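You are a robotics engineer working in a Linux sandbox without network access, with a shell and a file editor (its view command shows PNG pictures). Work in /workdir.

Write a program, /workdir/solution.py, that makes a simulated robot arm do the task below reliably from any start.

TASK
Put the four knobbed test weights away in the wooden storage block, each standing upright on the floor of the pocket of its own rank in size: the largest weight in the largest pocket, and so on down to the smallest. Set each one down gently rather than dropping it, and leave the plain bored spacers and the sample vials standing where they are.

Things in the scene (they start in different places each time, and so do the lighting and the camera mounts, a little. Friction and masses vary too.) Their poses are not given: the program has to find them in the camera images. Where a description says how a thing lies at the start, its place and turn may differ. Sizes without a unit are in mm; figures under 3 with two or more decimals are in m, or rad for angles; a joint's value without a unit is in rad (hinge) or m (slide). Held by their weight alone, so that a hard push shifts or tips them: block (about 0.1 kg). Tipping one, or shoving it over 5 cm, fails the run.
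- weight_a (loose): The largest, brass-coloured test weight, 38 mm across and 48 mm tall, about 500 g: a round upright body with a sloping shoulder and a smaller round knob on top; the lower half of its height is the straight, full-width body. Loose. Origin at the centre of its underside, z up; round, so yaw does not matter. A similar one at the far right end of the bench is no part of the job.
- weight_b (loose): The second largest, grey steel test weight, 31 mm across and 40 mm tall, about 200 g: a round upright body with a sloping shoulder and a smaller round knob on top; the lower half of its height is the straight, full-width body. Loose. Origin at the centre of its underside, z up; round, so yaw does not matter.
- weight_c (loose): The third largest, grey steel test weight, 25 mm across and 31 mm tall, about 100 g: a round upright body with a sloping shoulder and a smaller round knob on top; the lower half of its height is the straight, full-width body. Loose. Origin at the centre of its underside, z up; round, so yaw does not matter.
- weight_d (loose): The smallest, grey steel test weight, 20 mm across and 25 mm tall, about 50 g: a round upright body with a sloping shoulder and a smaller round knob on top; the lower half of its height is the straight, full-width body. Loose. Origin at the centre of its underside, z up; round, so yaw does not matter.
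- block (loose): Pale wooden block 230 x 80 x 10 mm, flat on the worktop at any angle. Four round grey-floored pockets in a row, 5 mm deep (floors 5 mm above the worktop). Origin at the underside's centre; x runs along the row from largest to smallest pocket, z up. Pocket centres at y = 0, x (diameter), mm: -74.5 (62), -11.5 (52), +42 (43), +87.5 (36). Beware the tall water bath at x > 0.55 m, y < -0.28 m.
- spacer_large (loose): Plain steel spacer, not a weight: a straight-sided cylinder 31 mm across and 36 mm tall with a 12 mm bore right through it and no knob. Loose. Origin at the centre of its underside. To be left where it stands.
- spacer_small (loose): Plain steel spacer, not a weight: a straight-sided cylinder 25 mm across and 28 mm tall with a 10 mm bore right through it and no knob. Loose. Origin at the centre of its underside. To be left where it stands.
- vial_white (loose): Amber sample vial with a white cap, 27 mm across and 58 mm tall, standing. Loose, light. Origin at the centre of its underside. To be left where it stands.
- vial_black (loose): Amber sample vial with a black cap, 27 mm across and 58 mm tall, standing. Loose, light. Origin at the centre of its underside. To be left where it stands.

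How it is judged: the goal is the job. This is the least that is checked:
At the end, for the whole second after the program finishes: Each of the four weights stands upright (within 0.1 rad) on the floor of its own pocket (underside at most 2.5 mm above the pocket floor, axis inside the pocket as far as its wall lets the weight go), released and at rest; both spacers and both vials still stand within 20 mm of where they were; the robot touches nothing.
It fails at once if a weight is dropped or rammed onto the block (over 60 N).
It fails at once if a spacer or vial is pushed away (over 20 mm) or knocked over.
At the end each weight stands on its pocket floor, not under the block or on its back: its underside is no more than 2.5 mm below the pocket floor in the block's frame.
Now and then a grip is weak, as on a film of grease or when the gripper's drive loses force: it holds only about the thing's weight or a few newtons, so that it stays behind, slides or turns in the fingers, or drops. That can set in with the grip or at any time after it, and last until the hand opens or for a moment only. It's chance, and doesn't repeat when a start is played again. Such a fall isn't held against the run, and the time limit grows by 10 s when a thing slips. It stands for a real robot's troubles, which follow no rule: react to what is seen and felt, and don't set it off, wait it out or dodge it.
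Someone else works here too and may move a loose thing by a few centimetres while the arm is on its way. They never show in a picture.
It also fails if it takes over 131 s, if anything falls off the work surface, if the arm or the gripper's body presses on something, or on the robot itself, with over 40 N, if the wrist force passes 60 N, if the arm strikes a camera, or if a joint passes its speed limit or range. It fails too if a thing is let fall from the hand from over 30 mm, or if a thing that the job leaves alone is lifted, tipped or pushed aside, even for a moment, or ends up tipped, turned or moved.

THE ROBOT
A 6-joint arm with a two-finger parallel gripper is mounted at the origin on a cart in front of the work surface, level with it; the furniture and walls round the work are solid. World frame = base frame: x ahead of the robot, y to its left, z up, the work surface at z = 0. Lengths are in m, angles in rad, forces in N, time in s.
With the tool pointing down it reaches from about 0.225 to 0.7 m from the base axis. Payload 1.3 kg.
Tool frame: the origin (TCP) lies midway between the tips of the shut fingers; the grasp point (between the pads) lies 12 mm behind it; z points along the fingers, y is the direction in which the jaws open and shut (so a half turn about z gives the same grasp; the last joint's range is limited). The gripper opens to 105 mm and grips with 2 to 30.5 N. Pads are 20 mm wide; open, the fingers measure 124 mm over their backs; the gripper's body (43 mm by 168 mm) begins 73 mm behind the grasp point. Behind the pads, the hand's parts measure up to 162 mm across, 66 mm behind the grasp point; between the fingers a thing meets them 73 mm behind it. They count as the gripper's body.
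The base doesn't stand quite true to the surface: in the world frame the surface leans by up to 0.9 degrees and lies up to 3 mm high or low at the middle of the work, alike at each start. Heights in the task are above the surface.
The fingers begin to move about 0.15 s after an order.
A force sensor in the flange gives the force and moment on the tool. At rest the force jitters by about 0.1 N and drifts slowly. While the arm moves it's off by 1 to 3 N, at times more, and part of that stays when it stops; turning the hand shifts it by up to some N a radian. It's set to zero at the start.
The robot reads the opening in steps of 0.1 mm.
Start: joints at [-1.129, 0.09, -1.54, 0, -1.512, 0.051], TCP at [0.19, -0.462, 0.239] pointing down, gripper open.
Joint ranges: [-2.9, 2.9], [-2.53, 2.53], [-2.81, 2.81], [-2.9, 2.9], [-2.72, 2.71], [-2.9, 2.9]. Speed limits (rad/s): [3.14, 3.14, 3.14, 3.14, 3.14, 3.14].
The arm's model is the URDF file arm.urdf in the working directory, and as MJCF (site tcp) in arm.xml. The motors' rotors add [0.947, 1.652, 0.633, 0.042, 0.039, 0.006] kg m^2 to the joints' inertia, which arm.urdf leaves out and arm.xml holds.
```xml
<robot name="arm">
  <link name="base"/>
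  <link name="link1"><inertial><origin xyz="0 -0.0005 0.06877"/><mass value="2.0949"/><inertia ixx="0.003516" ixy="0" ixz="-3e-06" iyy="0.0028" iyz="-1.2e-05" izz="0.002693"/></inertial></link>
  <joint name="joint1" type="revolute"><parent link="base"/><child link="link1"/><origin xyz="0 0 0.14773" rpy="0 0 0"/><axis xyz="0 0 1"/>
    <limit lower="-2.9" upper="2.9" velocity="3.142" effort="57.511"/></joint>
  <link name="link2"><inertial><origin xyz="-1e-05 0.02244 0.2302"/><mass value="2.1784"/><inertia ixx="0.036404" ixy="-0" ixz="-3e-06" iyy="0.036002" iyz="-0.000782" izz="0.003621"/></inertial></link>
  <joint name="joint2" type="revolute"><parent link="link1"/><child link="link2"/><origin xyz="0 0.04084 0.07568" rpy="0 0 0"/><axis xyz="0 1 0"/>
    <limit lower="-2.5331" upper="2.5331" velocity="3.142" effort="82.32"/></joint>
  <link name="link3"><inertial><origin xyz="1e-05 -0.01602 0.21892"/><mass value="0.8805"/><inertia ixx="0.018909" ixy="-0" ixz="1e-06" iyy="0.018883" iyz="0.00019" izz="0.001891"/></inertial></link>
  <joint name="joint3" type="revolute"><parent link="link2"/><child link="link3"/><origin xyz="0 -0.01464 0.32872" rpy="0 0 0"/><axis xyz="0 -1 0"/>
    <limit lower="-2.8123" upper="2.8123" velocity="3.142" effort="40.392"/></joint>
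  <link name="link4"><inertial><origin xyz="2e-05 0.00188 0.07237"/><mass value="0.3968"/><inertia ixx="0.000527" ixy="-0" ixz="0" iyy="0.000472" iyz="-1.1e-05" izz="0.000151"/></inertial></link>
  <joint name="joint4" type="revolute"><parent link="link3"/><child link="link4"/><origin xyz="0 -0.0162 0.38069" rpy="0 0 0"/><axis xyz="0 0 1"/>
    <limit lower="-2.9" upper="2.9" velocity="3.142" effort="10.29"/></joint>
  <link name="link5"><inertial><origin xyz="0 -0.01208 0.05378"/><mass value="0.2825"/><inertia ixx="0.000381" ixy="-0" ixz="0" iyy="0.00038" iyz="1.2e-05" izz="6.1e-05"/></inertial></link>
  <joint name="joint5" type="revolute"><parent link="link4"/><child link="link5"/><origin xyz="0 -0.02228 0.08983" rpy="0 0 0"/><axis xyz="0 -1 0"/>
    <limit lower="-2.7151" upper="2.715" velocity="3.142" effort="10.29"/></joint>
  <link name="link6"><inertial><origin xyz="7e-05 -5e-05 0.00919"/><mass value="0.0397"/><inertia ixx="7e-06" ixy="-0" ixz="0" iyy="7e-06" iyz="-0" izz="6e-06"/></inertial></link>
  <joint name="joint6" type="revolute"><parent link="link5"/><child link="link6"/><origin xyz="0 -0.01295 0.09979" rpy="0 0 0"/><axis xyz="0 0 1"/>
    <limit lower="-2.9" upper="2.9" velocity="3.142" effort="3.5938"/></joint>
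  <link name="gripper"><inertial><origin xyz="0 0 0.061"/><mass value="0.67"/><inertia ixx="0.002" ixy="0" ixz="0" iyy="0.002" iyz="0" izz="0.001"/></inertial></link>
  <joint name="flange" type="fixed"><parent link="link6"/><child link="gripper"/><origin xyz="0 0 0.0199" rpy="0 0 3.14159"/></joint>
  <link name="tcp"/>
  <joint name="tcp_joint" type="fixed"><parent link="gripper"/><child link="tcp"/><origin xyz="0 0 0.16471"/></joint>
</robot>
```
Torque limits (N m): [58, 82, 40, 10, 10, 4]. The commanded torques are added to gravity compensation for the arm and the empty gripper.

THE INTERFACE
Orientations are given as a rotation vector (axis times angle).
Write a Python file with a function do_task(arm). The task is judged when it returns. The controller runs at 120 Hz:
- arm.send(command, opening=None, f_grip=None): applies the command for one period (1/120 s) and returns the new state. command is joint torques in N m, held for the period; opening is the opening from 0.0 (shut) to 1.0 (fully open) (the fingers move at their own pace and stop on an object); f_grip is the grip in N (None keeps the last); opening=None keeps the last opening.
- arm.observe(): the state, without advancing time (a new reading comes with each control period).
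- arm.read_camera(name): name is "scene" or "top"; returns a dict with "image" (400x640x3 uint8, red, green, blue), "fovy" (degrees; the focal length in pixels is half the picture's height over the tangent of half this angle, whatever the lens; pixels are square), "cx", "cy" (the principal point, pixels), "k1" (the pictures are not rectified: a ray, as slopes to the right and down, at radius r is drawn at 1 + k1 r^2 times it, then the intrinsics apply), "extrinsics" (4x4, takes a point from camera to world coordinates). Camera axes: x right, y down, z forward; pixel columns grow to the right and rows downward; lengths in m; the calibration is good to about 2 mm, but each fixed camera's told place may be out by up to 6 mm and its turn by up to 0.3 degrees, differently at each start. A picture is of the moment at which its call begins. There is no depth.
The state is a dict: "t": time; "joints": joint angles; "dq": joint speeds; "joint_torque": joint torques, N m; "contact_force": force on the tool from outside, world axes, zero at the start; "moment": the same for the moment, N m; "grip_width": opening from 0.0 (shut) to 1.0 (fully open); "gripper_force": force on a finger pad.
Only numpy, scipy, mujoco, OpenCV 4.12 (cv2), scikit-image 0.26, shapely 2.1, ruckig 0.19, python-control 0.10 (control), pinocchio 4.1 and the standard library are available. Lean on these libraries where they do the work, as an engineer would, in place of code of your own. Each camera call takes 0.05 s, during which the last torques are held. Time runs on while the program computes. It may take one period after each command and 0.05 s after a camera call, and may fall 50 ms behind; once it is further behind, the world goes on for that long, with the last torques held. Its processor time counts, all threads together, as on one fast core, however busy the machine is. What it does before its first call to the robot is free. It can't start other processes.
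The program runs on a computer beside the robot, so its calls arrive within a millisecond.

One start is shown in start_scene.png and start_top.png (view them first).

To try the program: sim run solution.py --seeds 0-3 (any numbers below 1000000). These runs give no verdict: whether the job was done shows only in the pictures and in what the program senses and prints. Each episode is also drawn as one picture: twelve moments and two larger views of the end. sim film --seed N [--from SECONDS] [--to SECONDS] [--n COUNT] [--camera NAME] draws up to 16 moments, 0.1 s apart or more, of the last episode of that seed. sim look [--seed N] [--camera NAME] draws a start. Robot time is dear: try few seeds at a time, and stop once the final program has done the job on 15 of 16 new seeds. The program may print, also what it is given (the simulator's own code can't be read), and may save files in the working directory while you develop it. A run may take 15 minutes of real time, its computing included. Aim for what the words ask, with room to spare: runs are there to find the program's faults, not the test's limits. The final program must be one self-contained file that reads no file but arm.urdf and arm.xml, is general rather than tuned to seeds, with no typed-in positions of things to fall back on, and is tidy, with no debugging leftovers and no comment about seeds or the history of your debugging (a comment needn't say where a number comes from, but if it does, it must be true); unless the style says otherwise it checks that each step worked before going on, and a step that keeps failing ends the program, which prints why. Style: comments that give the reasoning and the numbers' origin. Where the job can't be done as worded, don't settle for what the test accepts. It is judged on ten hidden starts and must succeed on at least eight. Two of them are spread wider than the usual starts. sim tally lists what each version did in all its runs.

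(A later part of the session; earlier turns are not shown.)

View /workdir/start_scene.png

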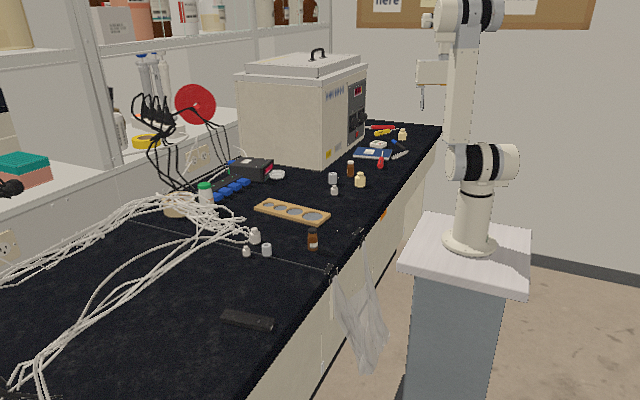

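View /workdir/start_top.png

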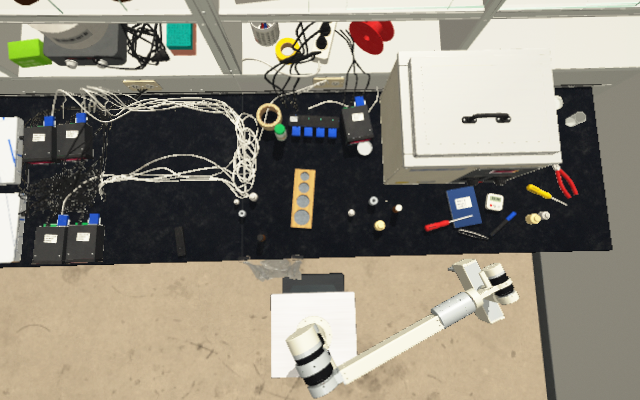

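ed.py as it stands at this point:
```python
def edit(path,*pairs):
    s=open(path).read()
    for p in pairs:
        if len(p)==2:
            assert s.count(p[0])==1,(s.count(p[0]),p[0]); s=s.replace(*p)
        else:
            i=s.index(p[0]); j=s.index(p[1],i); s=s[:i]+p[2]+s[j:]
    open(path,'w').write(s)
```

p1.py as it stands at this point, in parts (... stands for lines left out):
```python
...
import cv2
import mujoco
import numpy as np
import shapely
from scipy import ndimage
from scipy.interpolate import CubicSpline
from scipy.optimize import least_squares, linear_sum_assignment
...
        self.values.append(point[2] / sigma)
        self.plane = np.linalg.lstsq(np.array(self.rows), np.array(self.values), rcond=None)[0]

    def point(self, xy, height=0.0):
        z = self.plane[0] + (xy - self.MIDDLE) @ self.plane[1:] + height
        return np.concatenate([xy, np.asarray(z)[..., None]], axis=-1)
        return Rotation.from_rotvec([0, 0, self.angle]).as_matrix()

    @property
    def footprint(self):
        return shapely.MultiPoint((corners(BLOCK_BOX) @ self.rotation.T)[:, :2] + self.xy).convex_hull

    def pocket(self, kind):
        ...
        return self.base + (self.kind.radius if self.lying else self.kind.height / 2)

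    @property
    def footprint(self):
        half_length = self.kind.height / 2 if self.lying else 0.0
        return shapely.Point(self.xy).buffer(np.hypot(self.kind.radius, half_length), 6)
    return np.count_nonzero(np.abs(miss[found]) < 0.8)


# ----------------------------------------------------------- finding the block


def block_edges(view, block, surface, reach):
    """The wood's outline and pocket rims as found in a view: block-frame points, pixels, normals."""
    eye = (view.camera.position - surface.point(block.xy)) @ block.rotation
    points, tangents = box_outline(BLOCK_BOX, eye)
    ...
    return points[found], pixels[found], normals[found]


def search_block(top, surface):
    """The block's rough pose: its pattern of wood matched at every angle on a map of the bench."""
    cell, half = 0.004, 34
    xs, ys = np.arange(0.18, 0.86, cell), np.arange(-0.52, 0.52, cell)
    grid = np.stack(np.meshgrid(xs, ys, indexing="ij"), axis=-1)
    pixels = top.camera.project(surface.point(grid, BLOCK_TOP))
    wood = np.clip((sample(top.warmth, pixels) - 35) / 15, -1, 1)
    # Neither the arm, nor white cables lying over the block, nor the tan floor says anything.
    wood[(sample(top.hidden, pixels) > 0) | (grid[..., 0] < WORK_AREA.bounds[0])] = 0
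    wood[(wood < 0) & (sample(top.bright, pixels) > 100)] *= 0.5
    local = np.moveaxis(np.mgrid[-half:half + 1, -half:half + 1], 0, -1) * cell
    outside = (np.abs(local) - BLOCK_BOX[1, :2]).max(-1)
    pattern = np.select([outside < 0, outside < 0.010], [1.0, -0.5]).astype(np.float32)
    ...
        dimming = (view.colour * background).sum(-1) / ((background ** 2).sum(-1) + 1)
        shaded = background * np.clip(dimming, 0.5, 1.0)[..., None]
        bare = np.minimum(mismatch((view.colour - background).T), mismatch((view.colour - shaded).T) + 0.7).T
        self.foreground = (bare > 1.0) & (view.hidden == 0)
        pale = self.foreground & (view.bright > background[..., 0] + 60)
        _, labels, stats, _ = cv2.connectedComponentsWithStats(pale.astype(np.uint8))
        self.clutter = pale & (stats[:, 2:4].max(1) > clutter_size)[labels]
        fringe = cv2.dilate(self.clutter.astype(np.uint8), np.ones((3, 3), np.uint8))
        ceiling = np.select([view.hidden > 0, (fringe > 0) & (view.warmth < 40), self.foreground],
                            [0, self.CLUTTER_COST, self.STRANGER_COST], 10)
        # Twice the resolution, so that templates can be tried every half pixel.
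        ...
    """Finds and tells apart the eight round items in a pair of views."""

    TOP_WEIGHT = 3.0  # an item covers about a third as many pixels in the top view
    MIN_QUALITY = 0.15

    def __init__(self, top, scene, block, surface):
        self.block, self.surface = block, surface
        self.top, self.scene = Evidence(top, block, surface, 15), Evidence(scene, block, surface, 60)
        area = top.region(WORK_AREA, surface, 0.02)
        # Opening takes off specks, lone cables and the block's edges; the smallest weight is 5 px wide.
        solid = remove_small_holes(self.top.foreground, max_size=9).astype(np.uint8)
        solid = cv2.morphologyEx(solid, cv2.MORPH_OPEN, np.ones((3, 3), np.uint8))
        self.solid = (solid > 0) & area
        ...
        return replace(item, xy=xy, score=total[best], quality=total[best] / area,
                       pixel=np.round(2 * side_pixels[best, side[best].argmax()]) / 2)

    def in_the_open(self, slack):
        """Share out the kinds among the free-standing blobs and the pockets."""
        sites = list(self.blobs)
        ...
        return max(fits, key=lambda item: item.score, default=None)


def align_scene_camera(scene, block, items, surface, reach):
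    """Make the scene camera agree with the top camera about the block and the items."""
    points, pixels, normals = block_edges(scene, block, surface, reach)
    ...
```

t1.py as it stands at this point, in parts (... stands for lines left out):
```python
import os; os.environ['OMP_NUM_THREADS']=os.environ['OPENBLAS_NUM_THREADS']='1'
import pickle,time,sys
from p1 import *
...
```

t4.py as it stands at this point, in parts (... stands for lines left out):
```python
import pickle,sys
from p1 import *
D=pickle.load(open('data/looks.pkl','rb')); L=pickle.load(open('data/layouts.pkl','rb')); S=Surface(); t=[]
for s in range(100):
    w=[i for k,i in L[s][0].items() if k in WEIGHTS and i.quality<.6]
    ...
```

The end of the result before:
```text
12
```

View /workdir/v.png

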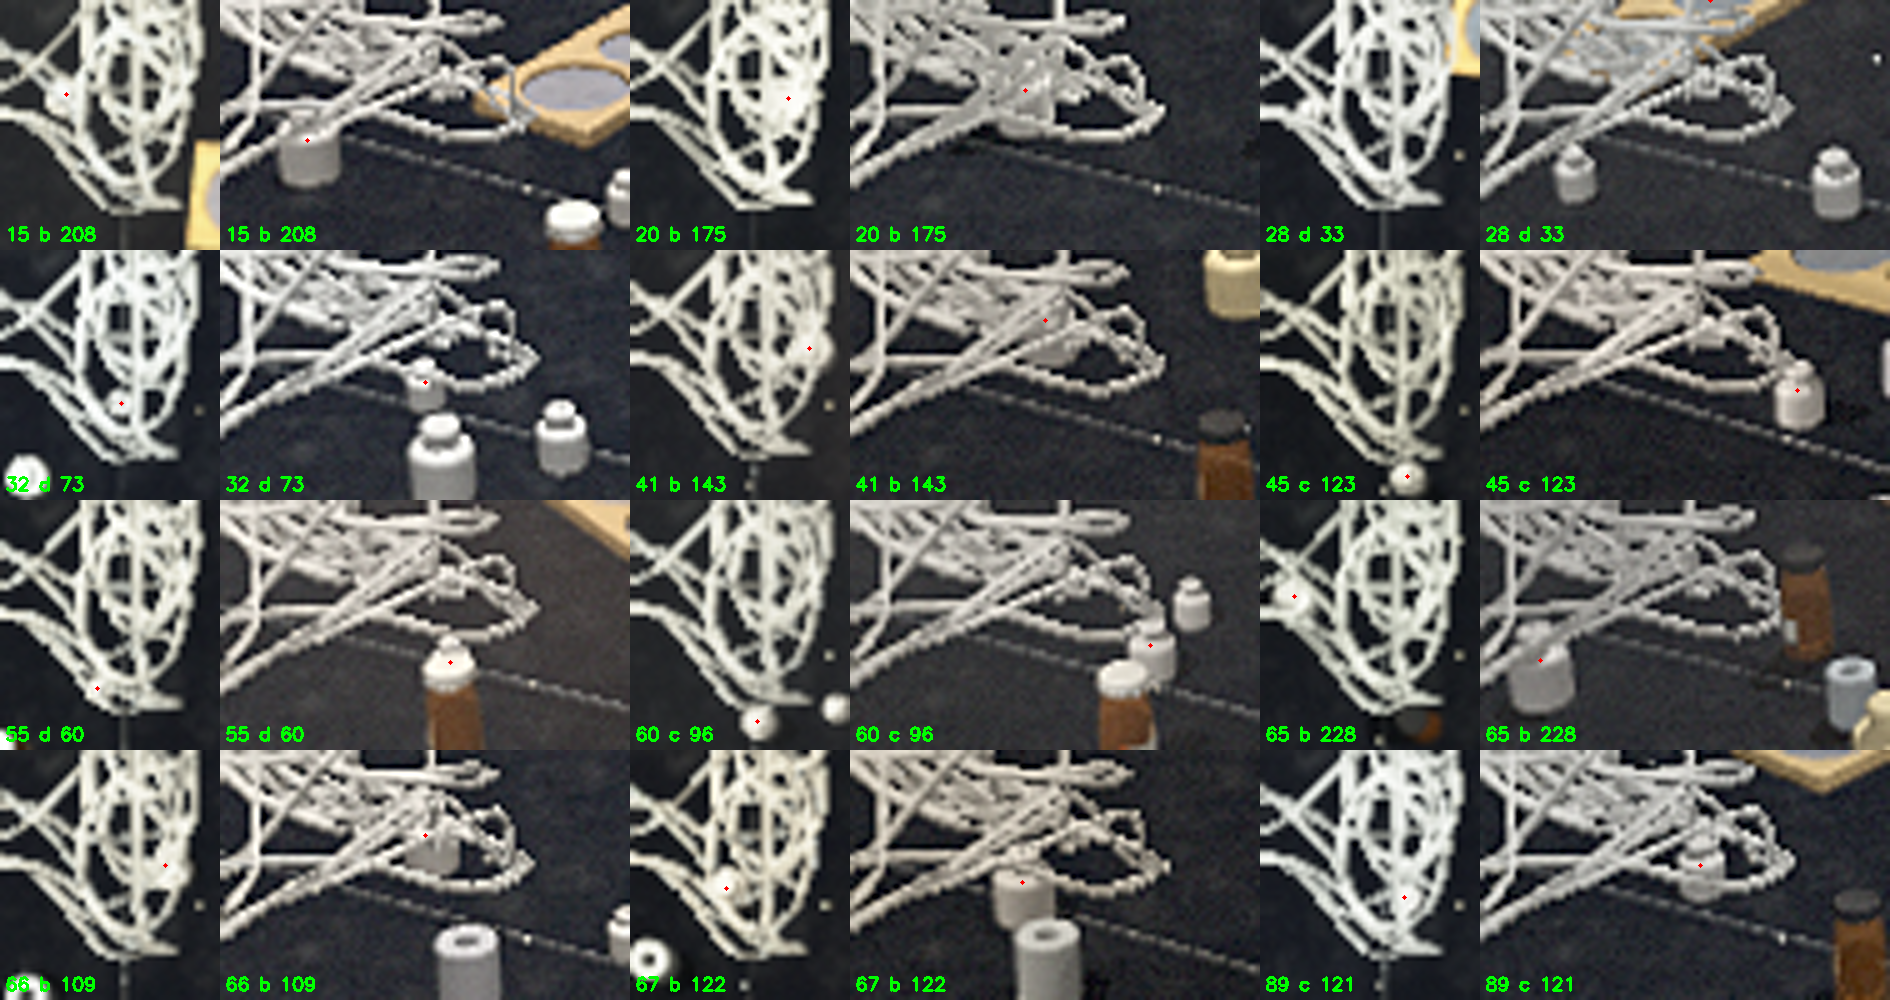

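```bash
cd /workdir; python3 - <<'E'
from ed import edit
edit('p1.py',
("import shapely\n","import ruckig\nimport shapely\n"),
("    def point(self, xy",'''    def uncertainty(self, xy):
        rows, here = np.array(self.rows), np.r_[1.0, xy - self.MIDDLE]
        return np.sqrt(here @ np.linalg.solve(rows.T @ rows, here))

    def point(self, xy'''),
("self.foreground = (bare > 1.0)","self.foreground = (bare > 0.6)"),
("(view.warmth < 40), self.foreground],","(view.warmth < 40), bare > 1.0],"),
("    MIN_QUALITY = 0.15\n","""    # Items in the open score about 1 to 3 a pixel, steel ones among the cables 0.3 to 0.8.
    MIN_QUALITY, SURE_QUALITY = 0.15, 0.9
"""),
("        area = top.region(WORK_AREA, surface, 0.02)\n","""        area = top.region(WORK_AREA, surface, 0.02)
        area &= ~ndimage.binary_dilation(top.red > top.bright + 70, iterations=3)  # no item is bright red
"""),
("    def in_the_open","def align_scene_camera",'''    def fit_either_way(self, kind, pixel):
        """The better of standing and lying, for a weight that may have fallen over."""
        def best(headings):
            return max((self.fit(kind, pixel, 2.0, 1.0, h) for h in headings), key=lambda item: item.score)

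        standing, lying = self.fit(kind, pixel, 2.5, 1.0), best(np.radians(np.arange(0, 360, 30)))
        if lying.score > 0.9 * standing.score:
            lying = best(lying.heading + np.radians(np.arange(-20, 21, 5)))
        return lying if lying.score > 1.05 * standing.score else standing

    def top_pixel(self, xy):
        return self.top.camera.project(self.surface.point(xy, 0.02))

    def in_the_open(self, slack, fallen=()):
        """Share out the kinds among the free-standing blobs and the pockets."""
        pockets = [self.top_pixel(self.block.pocket(kind)) for kind in WEIGHTS]
        sites = self.blobs + [p for p in pockets if all(np.linalg.norm(p - blob) > 1.5 for blob in self.blobs)]
        fits = [[self.fit_either_way(kind, site) if kind in fallen else self.fit(kind, site, 2.5, slack)
                 for kind in KINDS] for site in sites]
        # Two sites may have converged on one item; only the better is kept.
        leaders = [max(row, key=lambda item: item.score) for row in fits]
        order = sorted(range(len(fits)), key=lambda i: -leaders[i].score)
        fits = [fits[i] for rank, i in enumerate(order)
                if all(np.linalg.norm(leaders[i].xy - leaders[j].xy) > 0.02 for j in order[:rank])]
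        scores = np.array([[item.score * (item.quality > self.SURE_QUALITY) for item in row] for row in fits])
        scores[scores < 0.85 * scores.max(1, keepdims=True)] = 0  # never a kind that clearly fits worse
        pairs = zip(*linear_sum_assignment(scores, maximize=True))
        return {KINDS[j]: fits[i][j] for i, j in pairs if scores[i, j] > 0}

    def in_the_clutter(self, kind, others):
        """Try an item wherever the top view shows anything unexplained, such as among the cables."""
        pixels = np.argwhere(self.solid)[:, ::-1]
        places = self.top.camera.cast(pixels, self.surface, kind.height / 2)
        free = np.ones(len(pixels), bool)
        for other in others:
            free &= np.linalg.norm(places - other.xy, axis=1) > other.kind.radius + 0.012
        return [self.fit(kind, tile, 3.0, 1.0) for tile in np.unique(pixels[free] // 6, axis=0) * 6 + 3]

    def find_all(self, put_away, fallen, felt_empty):
        """All the items that can be found.  Faint matches are doubted where the fingers found nothing."""
        items = self.in_the_open(1.5, fallen)
        for kind in put_away - set(items):
            # Steel on a grey floor is faint, but this weight was felt to land here.
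            item = self.fit(kind, self.top_pixel(self.block.pocket(kind)), 3.0, 1.0)
            if item.quality > self.MIN_QUALITY:
                items[kind] = item
        fits = [item for kind in KINDS if kind not in items for item in self.in_the_clutter(kind, items.values())]
        for item in sorted(fits, key=lambda item: -item.score):
            doubted = any(np.linalg.norm(item.xy - xy) < 0.012 for xy in felt_empty)
            taken = any(np.linalg.norm(item.xy - other.xy) < item.kind.radius + other.kind.radius - 0.003
                        for other in items.values())
            if not taken and item.quality > (self.SURE_QUALITY if doubted else self.MIN_QUALITY):
                items.setdefault(item.kind, item)
        return items


'''))
s=open('p1.py').read()+'''

def changed_pixels(before, after, surface, ignore=None):
    """How many pixels of the work area went from bare bench to a thing, or back.

    The arm's shadow does neither: a shaded thing stays paler than the black bench.
    """
    watched = before.region(WORK_AREA, surface, 0.02) & (after.hidden == 0)
    if ignore is not None:
        cover = np.zeros_like(before.hidden)
        ring = ignore.xy + CIRCLE * (ignore.kind.radius + 0.012)
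        hull = np.vstack([surface.point(ring, h) for h in (-0.005, ignore.base + ignore.kind.height + 0.005)])
        fill_hull(cover, before.camera.project(hull), 1)
        watched &= cover == 0
    levels = [view.red - np.median(view.red[watched]) for view in (before, after)]
    changed = watched & (np.minimum(*levels) < 15) & (np.maximum(*levels) > 45)
    return np.count_nonzero(cv2.morphologyEx(changed.astype(np.uint8), cv2.MORPH_OPEN, np.ones((3, 3), np.uint8)))
'''
open('p1.py','w').write(s)
E
cat > p2.py <<'E'


# --------------------------------------------------------------------- the arm
# A pose is (x, y, z, yaw, tilt) of the TCP.  The jaws open at right angles to `yaw`,
# and `tilt` swings the fingers from straight down towards `yaw`, about the jaws' axis.


def tool_rotation(pose):
    return Rotation.from_euler("xyz", [np.pi, -pose[4], pose[3]]).as_matrix()


def raised(pose, rise):
    return pose + [0, 0, rise, 0, 0]


BALL = corners(np.array([[-1.0] * 3, [1.0] * 3])) / np.sqrt(3)
BALL = 1.1 * np.vstack([BALL, np.eye(3), -np.eye(3)])  # corners of a hull close to the unit sphere


class Kinematics:
    def __init__(self):
        self.model = mujoco.MjModel.from_xml_path("arm.xml")
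        self.data = mujoco.MjData(self.model)

    def forward(self, joints):
        """The TCP's position, rotation and Jacobian."""
        self.data.qpos[:] = joints
        mujoco.mj_kinematics(self.model, self.data)
        mujoco.mj_comPos(self.model, self.data)
        jacobian = np.zeros((6, 6))
        tcp = self.data.site("tcp")
        mujoco.mj_jacSite(self.model, self.data, jacobian[:3], jacobian[3:], tcp.id)
        return tcp.xpos.copy(), tcp.xmat.reshape(3, 3).copy(), jacobian

    def inverse(self, pose, joints):
        """The joints for a pose, found from `joints` on; None if out of reach or near a joint's stop."""
        target = tool_rotation(pose)
        for _ in range(40):
            position, rotation, jacobian = self.forward(joints)
            error = np.r_[pose[:3] - position, cv2.Rodrigues(target @ rotation.T)[0].ravel()]
            if np.abs(error).max() < 1e-7:
                return joints if np.all(np.abs(joints) < self.model.jnt_range[:, 1] - 0.1) else None
            step = np.linalg.solve(jacobian.T @ jacobian + 1e-6 * np.eye(6), jacobian.T @ error)
            joints = joints + step / max(1.0, np.abs(step).max() / 0.3)
        return None

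    def along(self, poses, joints):
        """The joints for each pose of a path; None if one has none or the wrist would have to flip."""
        path = []
        for pose in poses:
            joints = self.inverse(pose, joints)
            if joints is None or (path and np.abs(joints - path[-1]).max() > 0.4):
                return None
            path.append(joints)
        return np.array(path)

    def _balls(self, *balls):
        return np.vstack([self.data.body(link).xpos + self.data.body(link).xmat.reshape(3, 3) @ centre + radius * BALL
                          for link, centre, radius in balls])

    def link_hulls(self, joints):
        """Convex hulls round the links from the flange back to the base, sized from the pictures."""
        self.forward(joints)
        return [self._balls(("link5", [0, -0.013, 0], 0.024), ("link6", [0, 0, 0], 0.024)),
                self._balls(("link5", [0, -0.018, 0], 0.028), ("link5", [0, 0.05, 0], 0.032),
                            ("link4", [0, 0.028, 0.065], 0.028)),
                self._balls(("link4", [0, 0, 0.04], 0.03), ("link3", [0, 0, 0], 0.07)),
                self._balls(("link3", [0, 0, 0], 0.09), ("link2", [0, 0, 0], 0.12)),
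                self._balls(("link1", [0, 0, 0.08], 0.12), ("link1", [0, 0, -0.15], 0.08))]

    def hand_hulls(self, joints):
        """Hulls round the hand's body, and round the fingers with whatever they hold."""
        position, rotation, _ = self.forward(joints)
        body = HAND_BOX + [[0, 0, 0], [0, 0, 0.007]]  # the fingers' carriages stand 7 mm proud
        fingers = np.array([[-0.023, -0.042, -0.085], [0.023, 0.042, 0.0]])
        return [corners(box) @ rotation.T + position for box in (body, fingers)]

    def bath_clearance(self, joints):
        """The bath is about 0.35 m tall, so the wrist must keep off it as well as the hand."""
        hulls = self.hand_hulls(joints)[:1] + self.link_hulls(joints)[:2]
        return min(shapely.convex_hull(shapely.multipoints(hull[:, :2])).distance(BATH) for hull in hulls)


POSE_SCALE = np.array([1, 1, 1, 0.15, 0.15])  # a radian of turn counts as 0.15 m of travel


def resample(poses, rounding=0.0):
    """Evenly spaced poses along a polyline, corners rounded over `rounding`, and their distances."""
    poses = np.array(poses)
    distance = np.r_[0, np.cumsum(np.linalg.norm(np.diff(poses, axis=0) * POSE_SCALE, axis=1) + 1e-9)]
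    even = np.linspace(0, distance[-1], max(4, int(distance[-1] / 0.006)))
    poses = np.stack([np.interp(even, distance, column) for column in poses.T], axis=1)
    if rounding:
        count = len(poses)
        padded = np.pad(poses, ((count, count), (0, 0)), "reflect", reflect_type="odd")
        poses = ndimage.gaussian_filter1d(padded, min(rounding / even[1], count / 5), axis=0)[count:-count]
    return poses, even


class Robot:
    """Computed-torque control along Cartesian paths, the gripper and the force sense."""

    PERIOD = 1 / 120
    BANDWIDTH = 28.0  # rad/s; stiff, yet well below the control rate
    # Dry and viscous joint friction, fitted to torque against speed in free motion.
    DRY = np.array([1.7, 4.7, 2.0, 0.41, 0.49, 0.15])
    VISCOUS = np.array([1.2, 3.7, 0.7, 0.30, 0.40, 0.17])
    TORQUE_LIMIT = np.array([57, 82, 40, 10, 10, 3.5])
    JOINT_SPEED, JOINT_ACCELERATION = 2.0, 7.0  # about two thirds of the speed limit
    GRIP = 30.0  # the weights are solid metal

    def __init__(self, arm, kinematics):
        self.arm, self.kinematics = arm, kinematics
        self.state = arm.observe()
        self.joints = np.array(self.state["joints"])  # commanded, as is the pose
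        position, rotation, _ = kinematics.forward(self.joints)
        self.pose = np.r_[position, bearing(rotation[:, 0]), 0.0]
        self.opening, self.payload = STROKE, 0.0
        self.integral = np.zeros(6)
        self.force = np.zeros(3)  # smoothed over about three periods

    @property
    def width(self):
        return self.state["grip_width"] * STROKE

    @property
    def tcp(self):
        return self.kinematics.forward(self.state["joints"])[:2]

    def _send(self, torque):
        jacobian = self.kinematics.forward(self.state["joints"])[2]
        torque = np.clip(torque + jacobian[2] * 9.81 * self.payload, -self.TORQUE_LIMIT, self.TORQUE_LIMIT)
        self.state = self.arm.send(torque, opening=self.opening / STROKE, f_grip=self.GRIP)
        self.force = self.force + 0.35 * (self.state["contact_force"] - self.force)

    def _servo(self, speed=np.zeros(6), acceleration=np.zeros(6)):
        model, data, omega = self.kinematics.model, self.kinematics.data, self.BANDWIDTH
        error = self.joints - self.state["joints"]
        self.integral = np.clip(self.integral + 5 * error * self.PERIOD, -0.02, 0.02)
        data.qpos[:], data.qvel[:] = self.joints, speed
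        data.qacc[:] = acceleration + omega ** 2 * (error + self.integral) + 1.6 * omega * (speed - self.state["dq"])
        mujoco.mj_inverse(model, data)
        # A little less than the dry friction, so that a freer joint is not pushed ahead.
        self._send(data.qfrc_inverse + 0.85 * self.DRY * np.tanh(speed / 0.004) + self.VISCOUS * speed)

    def hold(self, duration):
        self.state = self.arm.observe()
        for _ in range(round(duration / self.PERIOD)):
            self._servo()

    def rest(self):
        """Settle, then leave the arm to its friction, so that it stays put during a long computation."""
        self.hold(0.1)
        self._send(np.zeros(6))
        self.integral[:] = 0

    def move(self, waypoints, speed=0.45, acceleration=1.3, rounding=0.0, until=None):
        """Move through the waypoints.  Brakes and returns True as soon as `until()` is true."""
        poses, distance = resample([self.pose, *waypoints], rounding)
        if distance[-1] < 1e-4:
            return False
        joints = self.kinematics.along(poses, self.joints)
        if joints is None:
            raise Setback("the path is out of the arm's reach")
        path = CubicSpline(distance, np.hstack([joints, poses]))
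        steepest = np.abs(path(distance, 1)[:, :6]).max()
        goal, timing = ruckig.InputParameter(1), ruckig.Trajectory(1)
        goal.current_position, goal.target_position = [0.0], [distance[-1]]
        goal.max_velocity = [min(speed, self.JOINT_SPEED / steepest)]
        goal.max_acceleration = [min(acceleration, self.JOINT_ACCELERATION / steepest)]
        goal.max_jerk = [8 * goal.max_acceleration[0]]
        ruckig.Ruckig(1).calculate(goal, timing)
        start, stopped = self.arm.observe()["t"], False
        while True:
            stop = not stopped and until is not None and until()
            self.state = self.arm.observe()
            elapsed = min(self.state["t"] - start, timing.duration)
            (s,), (ds,), (dds,) = timing.at_time(elapsed)
            self.joints, self.pose = np.split(path(s), [6])
            self._servo(path(s, 1)[:6] * ds, (path(s, 2) * ds ** 2 + path(s, 1) * dds)[:6])
            if stop:
                goal.control_interface = ruckig.ControlInterface.Velocity
                goal.current_position, goal.current_velocity, goal.current_acceleration = [s], [ds], [dds]
                goal.max_acceleration, goal.max_jerk = [2.5], [150.0]
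                ruckig.Ruckig(1).calculate(goal, timing)
                start, stopped = start + elapsed, True
            elif elapsed >= timing.duration:
                return stopped

    def lower(self, z, speed, force):
        """Go down to z.  Returns True if stopped by an upward push of `force`."""
        # The sensor drifts, so only the change from just before the move counts.
        before = []
        for _ in range(12):
            self.hold(self.PERIOD)
            before.append(self.force[2])
        limit = np.mean(before[4:]) + force
        return self.move([raised(self.pose, z - self.pose[2])], speed, 0.4, until=lambda: self.force[2] > limit)

    def ease_fingers(self, width):
        """Move the fingers at 50 mm/s; at their own pace they could knock a small weight over."""
        for self.opening in np.linspace(self.width, width, 2 + int(abs(width - self.width) / 0.05 / self.PERIOD)):
            self.hold(self.PERIOD)


# -------------------------------------------------------------------- planning

TRAVEL_HEIGHT = 0.075  # clears the 58 mm vials even where the surface lies high
CARRY_HEIGHT = 0.025   # clears the block even if the weight sags in the fingers
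TURNING_RADIUS = 0.40  # within this of the base the hand can turn freely, far from the bath
BATH_MARGIN = 0.010
GRASP_GAP, RELEASE_GAP = 0.011, 0.004  # between each open finger and the weight
LOOKOUT = np.array([0.255, 0.0, 0.20, 0.0, 0.0])  # the arm hides the bench from neither camera


def hand_clearance(pose, opening, items, block, surface):
    """How near the open fingers and the hand's underside come to the items and, if given, the block."""
    fingers = np.meshgrid([-PAD_WIDTH / 2, 0, PAD_WIDTH / 2],
                          np.outer([-1, 1], [opening / 2, opening / 2 + FINGER_THICKNESS]), np.linspace(-0.08, 0, 9))
    underside = np.meshgrid(HAND_BOX[:, 0], np.linspace(*HAND_BOX[:, 1], 13), [-0.078, -0.1])
    points = np.vstack([np.stack(part, axis=-1).reshape(-1, 3) for part in (fingers, underside)])
    points = points @ tool_rotation(pose).T + pose[:3]
    heights = points[:, 2] - surface.point(pose[:2])[2]
    gaps = [np.maximum(np.linalg.norm(points[:, :2] - item.xy, axis=1) - item.extent,
                       heights - item.base - item.kind.height).min() for item in items]
    if block is not None:
        outside = (np.abs((points[:, :2] - block.xy) @ block.rotation[:2, :2]) - BLOCK_BOX[1, :2]).max(1)
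        gaps.append(outside[heights < heights.min() + BLOCK_TOP].min().clip(0.005))
    return min(gaps, default=np.inf)


def overhead_route(start, end):
    """Waypoints between two poses above the items: in towards the base, round, and out again."""
    def drawn_in(pose):
        return np.r_[pose[:2] * min(1.0, TURNING_RADIUS / np.linalg.norm(pose[:2])), pose[2:]]

    return [drawn_in(start), drawn_in(end), end]


def low_route(start, end, kind, items):
    """Waypoints that take a held weight round the items at a constant height, or None if too tight."""
    cell, origin = 0.004, np.array(WORK_AREA.bounds[:2]) - 0.02
    shape = ((np.array(WORK_AREA.bounds[2:]) + 0.02 - origin) / cell).astype(int)
    grid = origin + cell * np.moveaxis(np.indices(shape), 0, -1)
    girth = np.hypot(kind.radius + FINGER_THICKNESS, PAD_WIDTH / 2 + 0.03 * abs(start[4]))

    def clearance(xy):
        return np.min([np.linalg.norm(xy - item.xy, axis=-1) - item.extent for item in items], axis=0) - girth

    def from_bath(xy):
        return np.hypot((BATH.bounds[0] - xy[..., 0]).clip(0), (xy[..., 1] - BATH.bounds[3]).clip(0))

    def nearness(distance, wanted):
        return (1 - distance / wanted).clip(0) ** 2

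    cost = (1 + 40 * nearness(clearance(grid), 0.03) + 1000 * nearness(clearance(grid), 0.009)
            + 40 * nearness(from_bath(grid), 0.14) + 10 * nearness(grid[..., 0] - WORK_AREA.bounds[0], 0.06))
    first, last = (tuple(np.round((pose[:2] - origin) / cell).astype(int).clip(0, shape - 1)) for pose in (start, end))
    search = MCP_Geometric(cost)
    search.find_costs([first], [last])
    xy = np.vstack([start[:2], origin + cell * np.array(search.traceback(last))[2:-2], end[:2]])
    # The hand, 87 mm from axis to corner, does its turning away from the bath.
    progress = np.r_[0, np.cumsum((from_bath(xy[1:]) > 0.11) + 0.01)]
    poses = start + np.outer(progress / progress[-1], end - start)
    poses[:, :2] = xy
    poses = resample(poses, 0.012)[0]
    return poses if clearance(poses[:, :2]).min() > 0.006 else None


def pocket_offset(item, block):
    return np.linalg.norm(item.xy - block.pocket(item.kind))


def seated(item, block):
    """Well inside its pocket: a weight perched on the rim leans inwards, so half the play is allowed."""
    return not item.lying and pocket_offset(item, block) < 0.5 * (POCKET_RADIUS[item.kind] - item.kind.radius)


# --------------------------------------------------------------------- the job


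class Job:
    TRIES = 5  # per weight
    TIME_LIMIT, TIME_PER_TRY = 131.0, 13.0

    def __init__(self, arm):
        self.arm, self.kinematics, self.surface = arm, Kinematics(), Surface()
        self.robot = Robot(arm, self.kinematics)
        self.cameras = {name: Camera(arm.read_camera(name)) for name in ("top", "scene")}
        self.block, self.items = None, {}
        self.reference = {}  # the views that the block and the items were found in
        self.put_away, self.fallen, self.felt_empty = set(), set(), []

    def log(self, message):
        print(f"{self.robot.state['t']:5.1f} s  {message}")

    # Looking

    def view(self, name, hand_hides=True):
        joints = self.arm.observe()["joints"]
        hulls = self.kinematics.link_hulls(joints)
        if hand_hides:
            body, fingers = self.kinematics.hand_hulls(joints)
            load = fingers - [0, 0, 0.02 if self.robot.payload else 0.0]
            hulls += [body, np.vstack([fingers, load])]
        return View(self.cameras[name], self.arm.read_camera(name)["image"], hulls)

    def sight_hand(self, reach):
        return calibrate_on_hand(self.view("top", hand_hides=False), *self.robot.tcp, reach)

    def calibrate(self):
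        """The top camera may be told 13 mm wrong at the bench, more than the pockets' play."""
        good = 0
        # The hand is held aslant, clear of the wrist and across the pixel grid.
        for x, y, yaw in ((0.42, -0.12, -1.05), (0.42, 0.10, 1.05), (0.40, 0.2, 1.3), (0.40, -0.2, -1.3)):
            self.robot.move([np.array([x, y, TRAVEL_HEIGHT + 0.015, yaw, 0.0])])
            self.robot.rest()
            good += self.sight_hand(reach=5) >= 25
            if good == 2:
                return
        raise Failure("the top camera does not show the hand clearly enough to be calibrated")

    def survey(self):
        """Draw the arm back, and find the block and the items afresh."""
        self.robot.move(overhead_route(self.robot.pose, LOOKOUT), rounding=0.03)
        self.robot.rest()
        self.reference = {name: self.view(name) for name in self.cameras}
        top, scene = self.reference.values()
        block, support = fit_block([top], search_block([top], self.surface), self.surface)
        if support < MIN_BLOCK_EDGES:
            raise Setback("the block is not to be seen")
        for reach in (6, 2):
            align_scene_camera(scene, block, [], self.surface, reach)
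        landmarks = ItemFinder(top, scene, block, self.surface).in_the_open(slack=2.5)
        align_scene_camera(scene, block, landmarks.values(), self.surface, 2)
        self.block = block
        self.items = ItemFinder(top, scene, block, self.surface).find_all(self.put_away, self.fallen, self.felt_empty)

    def disturbed(self, cameras, ignore=None):
        """Whether anything has moved since the survey; the smallest weight covers 20 px or more."""
        return any(changed_pixels(self.reference[name], self.view(name), self.surface, ignore) >= 18
                   for name in cameras)

    # Choosing poses

    def others(self, kind):
        return [item for item in self.items.values() if item.kind != kind]

    def above(self, pose, height=TRAVEL_HEIGHT):
        return np.r_[self.surface.point(pose[:2], height), pose[3:]]

    def passable(self, waypoints):
        """Whether the arm can follow the waypoints from where it is, keeping off the bath."""
        path = self.kinematics.along(resample([self.robot.pose, *waypoints])[0][::-3][::-1], self.robot.joints)
        return path is not None and all(self.kinematics.bath_clearance(q) > BATH_MARGIN / 2 for q in path)

    def choose(self, poses, kind, gap, yaw, block=None):
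        """The roomiest pose that the arm can reach, preferring little tilt and little turn from `yaw`."""
        def merit(pose):
            room = hand_clearance(pose, 2 * (kind.radius + gap), self.others(kind), block, self.surface)
            return min(room, 0.018) - 0.002 * abs(pose[3] - yaw) - 0.05 * abs(pose[4]) if room > 0.002 else -np.inf

        merits = np.array([merit(pose) for pose in poses])
        for index in np.argsort(-merits)[:np.isfinite(merits).sum()]:
            pose = poses[index]
            joints = self.kinematics.inverse(pose, self.robot.joints)
            if (joints is not None and self.kinematics.bath_clearance(joints) > BATH_MARGIN
                    and self.passable([*overhead_route(self.robot.pose, self.above(pose)), pose])):
                return pose
        return None

    def plan_grasp(self, item):
        """The pose in which to take a weight, and the fingers' opening on the way there."""
        kind = item.kind
        if item.lying:
            # Taken at 45 degrees from over its knob, it stands upright after a quarter turn.
            # The fingertips' corners then reach 7 mm below the TCP, before and after.
            height = max(0.009, kind.radius - 0.006)
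            xy = item.xy - unit(item.heading) * (kind.height / 2 - max(0.009, 0.3 * kind.height))
            angles = [(wrap(item.heading), -np.pi / 4), (wrap(item.heading + np.pi), np.pi / 4)]
        else:
            # The pads span the centre of mass, and the tips will stay above the pocket's rim.
            height, xy = 0.3 * kind.height, item.xy
            tilts = (0.0, 0.1, -0.1, 0.2, -0.2, 0.3, -0.3) if BATH.distance(shapely.Point(xy)) < 0.13 else (0.0,)
            angles = [(bearing(xy) + turn, tilt) for turn in np.radians(np.arange(-90, 91, 7.5)) for tilt in tilts]
        poses = [np.r_[self.surface.point(xy, item.base + height), pair] for pair in angles]
        for gap in (GRASP_GAP, RELEASE_GAP):
            pose = self.choose(poses, kind, gap, 0.0, self.block)
            if pose is not None:
                return pose, 2 * (kind.radius + gap)
        raise Setback("there is no room for the fingers round it")

    # Handling

    def holding(self, kind):
        """A weight that slides down or falls lets the fingers close on its shoulder, its knob or air."""
        return abs(self.robot.width - 2 * kind.radius) < 0.002

    def check_grip(self, kind):
        if not self.holding(kind):
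            self.fallen.add(kind)
            raise Setback(f"it slipped (the fingers are {1000 * self.robot.width:.1f} mm apart)")

    def feel_down(self, z, force, spare=0.0):
        """Go down briskly to a little above where contact is due, at z, and creep until it is felt."""
        doubt = 0.003 + 2.5 * self.surface.uncertainty(self.robot.pose[:2])
        if self.robot.pose[2] > z + doubt + spare and self.robot.lower(z + doubt + spare, 0.07, force + 3.0):
            raise Setback("something is in the way")
        if not self.robot.lower(z - doubt - 0.008, 0.012, force):
            raise Setback("no surface was felt")

    def pick(self, item):
        """Take hold of a weight.  Returns where the middle of its underside is in the tool frame."""
        robot, kind, camera = self.robot, item.kind, self.cameras["top"]
        pose, robot.opening = self.plan_grasp(item)
        robot.move(overhead_route(robot.pose, self.above(pose)), rounding=0.03)
        robot.rest()
        # The hand is sighted once more right over the weight, where the camera's error matters.
        pixel = camera.project(self.surface.point(item.xy, item.middle_height))
        self.sight_hand(reach=2)
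        shift = camera.cast(pixel, self.surface, item.middle_height) - item.xy
        pose[:2] += shift
        robot.move([self.above(pose)])
        if self.disturbed(self.cameras):
            raise Setback("something has been moved")

        # The surface's height is found with the open fingertips, on the bench or on the block.
        rotation = tool_rotation(pose)
        half = np.array([PAD_WIDTH / 2, robot.opening / 2 + FINGER_THICKNESS, 0])
        tips = corners(np.array([-half, half])) @ rotation.T
        level = max(self.block.height_at(pose[:2] + tip[:2]) for tip in tips)
        ground = self.surface.point(pose[:2])[2]
        due = ground + level - tips[:, 2].min()
        underside = self.surface.point(item.xy + shift, item.base)
        if item.lying:
            underside += np.r_[-unit(item.heading) * kind.height / 2, kind.radius]
        self.feel_down(due, 2.5)
        surprise = robot.tcp[0][2] - due
        if self.block.footprint.distance(shapely.Point(pose[:2])) > half[1] + 0.005:
            self.surface.add_touch(np.r_[pose[:2], ground + surprise])
        pose[2] = max(pose[2], due + 0.002)
        robot.move([raised(pose, surprise)], 0.05, 0.5)

        self.put_away.discard(kind)
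        robot.ease_fingers(2 * kind.radius - 0.002)
        robot.opening = 0.0
        robot.hold(0.4)
        if not self.holding(kind):
            self.felt_empty.append(item.xy)
            raise Setback(f"the fingers closed to {1000 * robot.width:.1f} mm, which is not its width")
        return (underside - pose[:3]) @ rotation

    def lift(self, kind, rise):
        self.robot.payload = kind.mass
        self.robot.move([raised(self.robot.pose, rise)], 0.08, 0.4, until=lambda: not self.holding(kind))
        self.robot.rest()
        self.check_grip(kind)

    def plan_release(self, kind, grip, spot, tilt):
        """The pose in which the held weight stands on `spot`, or None."""
        poses = []
        for yaw in bearing(spot) + np.radians(np.arange(-130, 131, 10)):
            pose = np.r_[spot, yaw, tilt]
            pose[:3] -= tool_rotation(pose) @ grip
            poses.append(pose)
        return self.choose(poses, kind, RELEASE_GAP, self.robot.pose[3])

    def travel(self, item, waypoints):
        """Move with a weight in hand, minding the grip and the bench.  Returns False if a thing has moved."""
        robot, next_look = self.robot, self.robot.state["t"] + 0.6

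        def trouble():
            nonlocal next_look
            if not self.holding(item.kind):
                return True
            if robot.state["t"] < next_look:
                return False
            next_look = robot.state["t"] + 0.5
            return self.disturbed(["scene"], item)

        stopped = robot.move(waypoints, 0.15, 0.4, rounding=0.008, until=trouble)
        robot.rest()
        self.check_grip(item.kind)
        return not stopped and not self.disturbed(self.cameras, item)

    def high_route(self, release):
        """Waypoints over the top of everything to above a release pose."""
        start, end = (self.above(pose, TRAVEL_HEIGHT + 0.015) for pose in (self.robot.pose, release))
        return [start, end] if self.passable([start, end]) else [start, *overhead_route(start, end)]

    def carry_to_pocket(self, item, grip):
        """Bring the held weight over its pocket.  Returns the pose in which it will stand there."""
        kind, robot = item.kind, self.robot
        for attempt in range(self.TRIES):
            spot = self.surface.point(self.block.pocket(kind), POCKET_FLOOR)
            release = self.plan_release(kind, grip, spot, robot.pose[4])
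            if release is None:
                raise Setback("there is no room for the hand at its pocket")
            # A test weight is kept low.  But once things have moved, their surveyed
            # places cannot be trusted, and the only safe way is over the top.
            route = low_route(robot.pose, raised(release, CARRY_HEIGHT - POCKET_FLOOR), kind, self.others(kind))
            if attempt or len(self.items) < len(KINDS) or route is None or not self.passable(route):
                route = self.high_route(release)
            if self.travel(item, route):
                return release
            self.log("something has been moved; looking for the block again")
            self.reference = {name: self.view(name) for name in self.cameras}
            views = list(self.reference.values())
            block, support = fit_block(views, search_block(views, self.surface), self.surface)
            if support < MIN_BLOCK_EDGES:
                raise Setback("the block is not to be seen")
            self.block = block
        raise Setback("things keep moving")

    def carry_to_bench(self, item, grip):
        """Bring the held weight, upright, over the nearest free patch of bench."""
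        robot, kind = self.robot, item.kind
        tilt = -robot.pose[4] if item.lying else robot.pose[4]
        taken = [self.block.footprint, *(shapely.Point(o.xy).buffer(o.extent) for o in self.others(kind))]
        free = WORK_AREA.buffer(-0.06) - shapely.union_all(taken).buffer(0.045)
        for step in sorted(0.08 * lattice(2.5), key=np.linalg.norm):
            xy = robot.pose[:2] + step
            if free.contains(shapely.Point(xy)):
                release = self.plan_release(kind, grip, self.surface.point(xy), tilt)
                if release is not None:
                    robot.move(self.high_route(release), 0.15, 0.4, 0.008, lambda: not self.holding(kind))
                    self.check_grip(kind)
                    return release
        raise Failure(f"there is nowhere to put {kind.name} down")

    def set_down(self, kind, release):
        # The creep starts early by as much as the weight can have sagged unnoticed in the pads.
        self.feel_down(release[2], 2.0 + 0.7 * 9.81 * kind.mass, spare=0.25 * kind.height)
        self.check_grip(kind)
        self.let_go(kind)

    def let_go(self, kind):
        """Open the fingers a little, and rise clear of everything."""
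        robot = self.robot
        robot.payload = 0.0
        if robot.opening < 2 * kind.radius:
            robot.ease_fingers(min(STROKE, max(2 * kind.radius, robot.width) + 2 * RELEASE_GAP))
            robot.hold(0.3)
            if abs(robot.width - robot.opening) > 0.003:
                raise Failure("the fingers do not open")
        if robot.pose[2] < self.above(robot.pose)[2]:
            robot.move([self.above(robot.pose)], 0.2, 0.8)

    def handle(self, item):
        """Put a weight in its pocket, or stand it on the bench if it lies on its side."""
        kind = item.kind
        grip = self.pick(item)
        self.lift(kind, CARRY_HEIGHT - item.base)
        if item.lying:
            self.set_down(kind, self.carry_to_bench(item, grip))
            self.log(f"{kind.name}: stood up again")
        else:
            self.set_down(kind, self.carry_to_pocket(item, grip))
            self.put_away.add(kind)
            self.fallen.discard(kind)
            self.log(f"{kind.name}: set down in its pocket")

    def back_off(self, item):
        """After a setback, free the hand; a weight that is still in it is first lowered until it rests."""
        robot, kind = self.robot, item.kind
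        robot.hold(0.2)
        if robot.payload and robot.width > 0.005:
            robot.move([raised(robot.pose, 0.002)], 0.02)
            robot.lower(self.above(robot.pose, 0.0)[2], 0.015, 2.0 + 0.7 * 9.81 * kind.mass)
            self.fallen.add(kind)
        self.let_go(kind)

    def next_weight(self, tries):
        """The weight to deal with now, or None once all four are seen seated."""
        todo = [kind for kind in WEIGHTS if kind not in self.items or not seated(self.items[kind], self.block)]
        ready = [kind for kind in todo if kind in self.items and all(
            np.linalg.norm(other.xy - self.block.pocket(kind)) > other.extent + kind.radius + 0.005
            for other in self.others(kind))]
        if todo and not ready:
            raise Setback(f"{todo[0].name} is not to be seen, or its pocket is not free")
        return self.items[min(ready, key=lambda kind: (kind not in self.fallen) + tries[kind] // 2)] if todo else None

    def run(self):
        self.calibrate()
        tries, bad_looks = dict.fromkeys(WEIGHTS, 0), 0
        while True:
            try:
                self.survey()
                item = self.next_weight(tries)
            except Setback as setback:
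                bad_looks += 1
                if bad_looks == self.TRIES:
                    raise Failure(setback) from None
                self.fallen |= set(WEIGHTS) - set(self.items)
                continue
            if item is None:
                offsets = ", ".join(f"{1000 * pocket_offset(self.items[kind], self.block):.1f}" for kind in WEIGHTS)
                self.log(f"done: the weights are seen {offsets} mm from their pockets' centres")
                return
            if tries[item.kind] == self.TRIES:
                raise Failure(f"{item.kind.name} is not in its pocket after {self.TRIES} tries")
            tries[item.kind] += 1
            try:
                self.handle(item)
            except Setback as setback:
                self.log(f"{item.kind.name}: {setback}")
                self.back_off(item)


def do_task(arm):
    cv2.setNumThreads(1)  # all threads' processor time is charged
    job = Job(arm)
    try:
        job.run()
    except (Failure, Setback) as reason:
        job.log(f"giving up: {reason}")
    job.robot.rest()
E
python3 - <<'E'
from ed import edit
edit('p1.py',
("    def footprint(self):\n        half_length","\n\n# ---",'''    def extent(self):
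        """The radius of the patch it covers."""
        return np.hypot(self.kind.radius, self.kind.height / 2 if self.lying else 0.0)
'''),
("def search_block(top, surface)","def search_block(views, surface)"),
("    pixels = top.camera.project(surface.point(grid, BLOCK_TOP))","    local = np.moveaxis",'''    wood = np.zeros(grid.shape[:2], np.float32)
    for view in views:
        pixels = view.camera.project(surface.point(grid, BLOCK_TOP))
        vote = np.clip((sample(view.warmth, pixels) - 35) / 15, -1, 1)
        vote[(vote < 0) & (sample(view.bright, pixels) > 100)] *= 0.5  # white cables may lie over wood
        wood += vote * (sample(view.hidden, pixels) == 0)
    wood[grid[..., 0] < WORK_AREA.bounds[0]] = 0  # the room's floor is tan too
'''),
("- finding the block\n\n","- finding the block\n\nMIN_BLOCK_EDGES = 90  # of about 220 edge points in a clear view\n\n"))
edit('p2.py',("        self.data = mujoco.MjData","        self.model.opt.gravity[:] = 0  # the robot compensates for gravity itself\n        self.data = mujoco.MjData"))
E
cat > dbg.py <<'E'


import pickle as _p, time as _t, os as _os
_L=[];_V=[];_E=[]
def _wrap(cls,name,after):
    f=getattr(cls,name)
    def g(self,*a,**k):
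        r=f(self,*a,**k); after(self,r,*a,**k); return r
    setattr(cls,name,g)
_wrap(Robot,'_send',lambda s,r,tq:_L.append(np.r_[s.state['t'],s.pose,s.tcp[0],s.state['contact_force'],s.width,s.state['gripper_force'],s.joints-s.state['joints']]))
def _sv(s,r):
    s.log('survey '+' '.join(f"{k.name[0]+k.name.split('_')[1][0]}({i.xy[0]*1e3:.0f},{i.xy[1]*1e3:.0f} q{i.quality:.1f}{' LYING %.2f'%i.heading if i.lying else ''})" for k in KINDS for i in [s.items.get(k)] if i)+f" blk {(s.block.xy*1e3).round()} {s.block.angle:.2f}")
    _E.append((s.robot.state['t'],{n:c.correction for n,c in s.cameras.items()},s.surface.plane))
_wrap(Job,'survey',_sv)
_wrap(Job,'feel_down',lambda s,r,z,*a,**k:s.log(f"  touch {1e3*(s.robot.tcp[0][2]-z):+.1f} mm at {s.robot.pose.round(4)}"))
_wrap(Job,'high_route',lambda s,r,*a:s.log("  HIGH route"))
_wrap(Job,'sight_hand',lambda s,r,**k:s.log(f"  hand {r} {(s.cameras['top'].correction*1e3).round(1)}") if r<25 else 0)
_cp=changed_pixels
def changed_pixels(*a):
    r=_cp(*a)
    if r: print('   changed',r,'top' if a[0].camera.position[2]>1 else 'scene',round(_L[-1][0],1))
    return r
class _A:
    def __init__(s,a): s.a=a; s.send=a.send; s.observe=a.observe
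    def read_camera(s,n):
        o=s.a.observe(); c=s.a.read_camera(n); _V.append((o,n,c)); return c
_do=do_task
def do_task(arm):
    try: _do(_A(arm))
    finally:
        f='data/r%d.pkl'%(_t.time_ns()%10**9); print(f); _p.dump((np.array(_L),_V,_E),open(f,'wb'))
E
cat > mk.sh <<'E'
cat p1.py p2.py > solution.py; cat solution.py dbg.py > dev.py
E
sh mk.sh
cat > t5.py <<'E'
# offline: perception and planning on the look pictures with a perfect fake arm
import os; os.environ['OMP_NUM_THREADS']=os.environ['OPENBLAS_NUM_THREADS']='1'
import pickle,time
from solution import *
from multiprocessing import Pool
cv2.setNumThreads(1)
D=pickle.load(open('data/looks.pkl','rb')); OLD=pickle.load(open('data/layouts.pkl','rb'))
class A:
    def __init__(s,d): s.d=d
    def observe(s): return dict(t=0,joints=np.array([-1.129,.09,-1.54,0,-1.512,.051]))
    def read_camera(s,n): return s.d[n]
def run(s):
    J=Job(A(D[s])); R=J.robot; R.move=lambda *a,**k:0; R.rest=lambda:0; t=time.process_time(); J.survey(); t=time.process_time()-t; msg=''; tp=0
    old={k.name:i for k,i in OLD[s][0].items()}
    for k in KINDS:
        if k not in J.items: msg+=' MISSING '+k.name
        elif k.name not in old or np.linalg.norm(old[k.name].xy-J.items[k].xy)>.004 or (k in VIALS and J.items[k].quality<.6): msg+=f' DIFF {k.name} {J.items[k].xy.round(3)} q{J.items[k].quality:.2f}'
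    def put(p): R.pose=p; R.joints=J.kinematics.inverse(p,np.array([bearing(p),0,-1.8,0,-1.3,bearing(p)-p[3]]))
    for k in WEIGHTS:
        if k not in J.items: continue
        put(LOOKOUT); it=J.items[k]; t0=time.process_time()
        try: p,o=J.plan_grasp(it)
        except Setback: msg+=f' NOGRASP {k.name} {it.xy.round(3)}'; continue
        c=hand_clearance(p,o,J.others(k),J.block,J.surface)
        if p[4] or c<.01: msg+=f' {k.name} tilt {p[4]} room {c:.3f}'
        g=(J.surface.point(it.xy)-p[:3])@tool_rotation(p); put(raised(p,CARRY_HEIGHT))
        r=J.plan_release(k,g,J.surface.point(J.block.pocket(k),.005),p[4])
        if r is None: msg+=' NOREL '+k.name; continue
        ro=low_route(R.pose,raised(r,.02),k,J.others(k))
        if ro is None: msg+=' tight '+k.name
        elif not J.passable(ro): msg+=' bath '+k.name
        J.items[k]=replace(it,xy=J.block.pocket(k),base=.005); tp=max(tp,time.process_time()-t0)
    return s,msg,t,tp
R=Pool(4).map(run,range(100))
for r in R:
    if r[1]: print(*r[:2])
print(np.mean([r[2:] for r in R],0),np.max([r[2:] for r in R],0))
E
python3 t5.py
```

```text
2  weight_b tilt 0.1 room 0.106
3  weight_c tilt 0.1 room 0.045
13  weight_c tilt 0.2 room 0.049
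16  weight_d tilt 0.1 room 0.098
19  weight_d tilt 0.1 room 0.030
20  DIFF weight_b [ 0.274 -0.507] q0.91
21  DIFF vial_black [ 0.479 -0.32 ] q1.02
25  weight_a tilt 0.1 room 0.036
26  weight_c tilt 0.1 room 0.027
28  DIFF weight_d [0.632 0.222] q0.87 weight_d tilt 0.0 room 0.005
30  DIFF vial_black [ 0.371 -0.237] q1.21 weight_c tilt 0.1 room 0.057
34  DIFF vial_black [ 0.507 -0.267] q1.03 weight_a tilt 0.1 room 0.036
35  DIFF vial_black [0.47  0.254] q1.21
44  weight_d tilt 0.2 room 0.122
54  DIFF vial_black [0.481 0.367] q1.29
57  weight_d tilt 0.2 room 0.093
58  DIFF vial_black [ 0.378 -0.374] q0.83 weight_b tilt 0.2 room 0.080
63  DIFF vial_black [0.422 0.294] q0.97
67  weight_c tilt 0.1 room 0.067
68  weight_c tilt 0.1 room 0.104
69  DIFF vial_black [0.387 0.302] q0.88
70  DIFF vial_black [0.507 0.279] q1.37
71  DIFF vial_black [0.472 0.307] q0.62 tight weight_a
79  DIFF vial_black [ 0.421 -0.232] q1.28 weight_b tilt 0.1 room 0.030 bath weight_d
80  weight_d tilt 0.1 room 0.036
81  DIFF vial_black [ 0.487 -0.252] q1.17
83  weight_d tilt 0.2 room 0.107
85  DIFF vial_black [0.495 0.219] q1.18
94  DIFF vial_black [ 0.47  -0.246] q0.94
99  weight_d tilt 0.1 room 0.050
[0.75140084 0.09243967] [1.05185253 0.16336454]
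```

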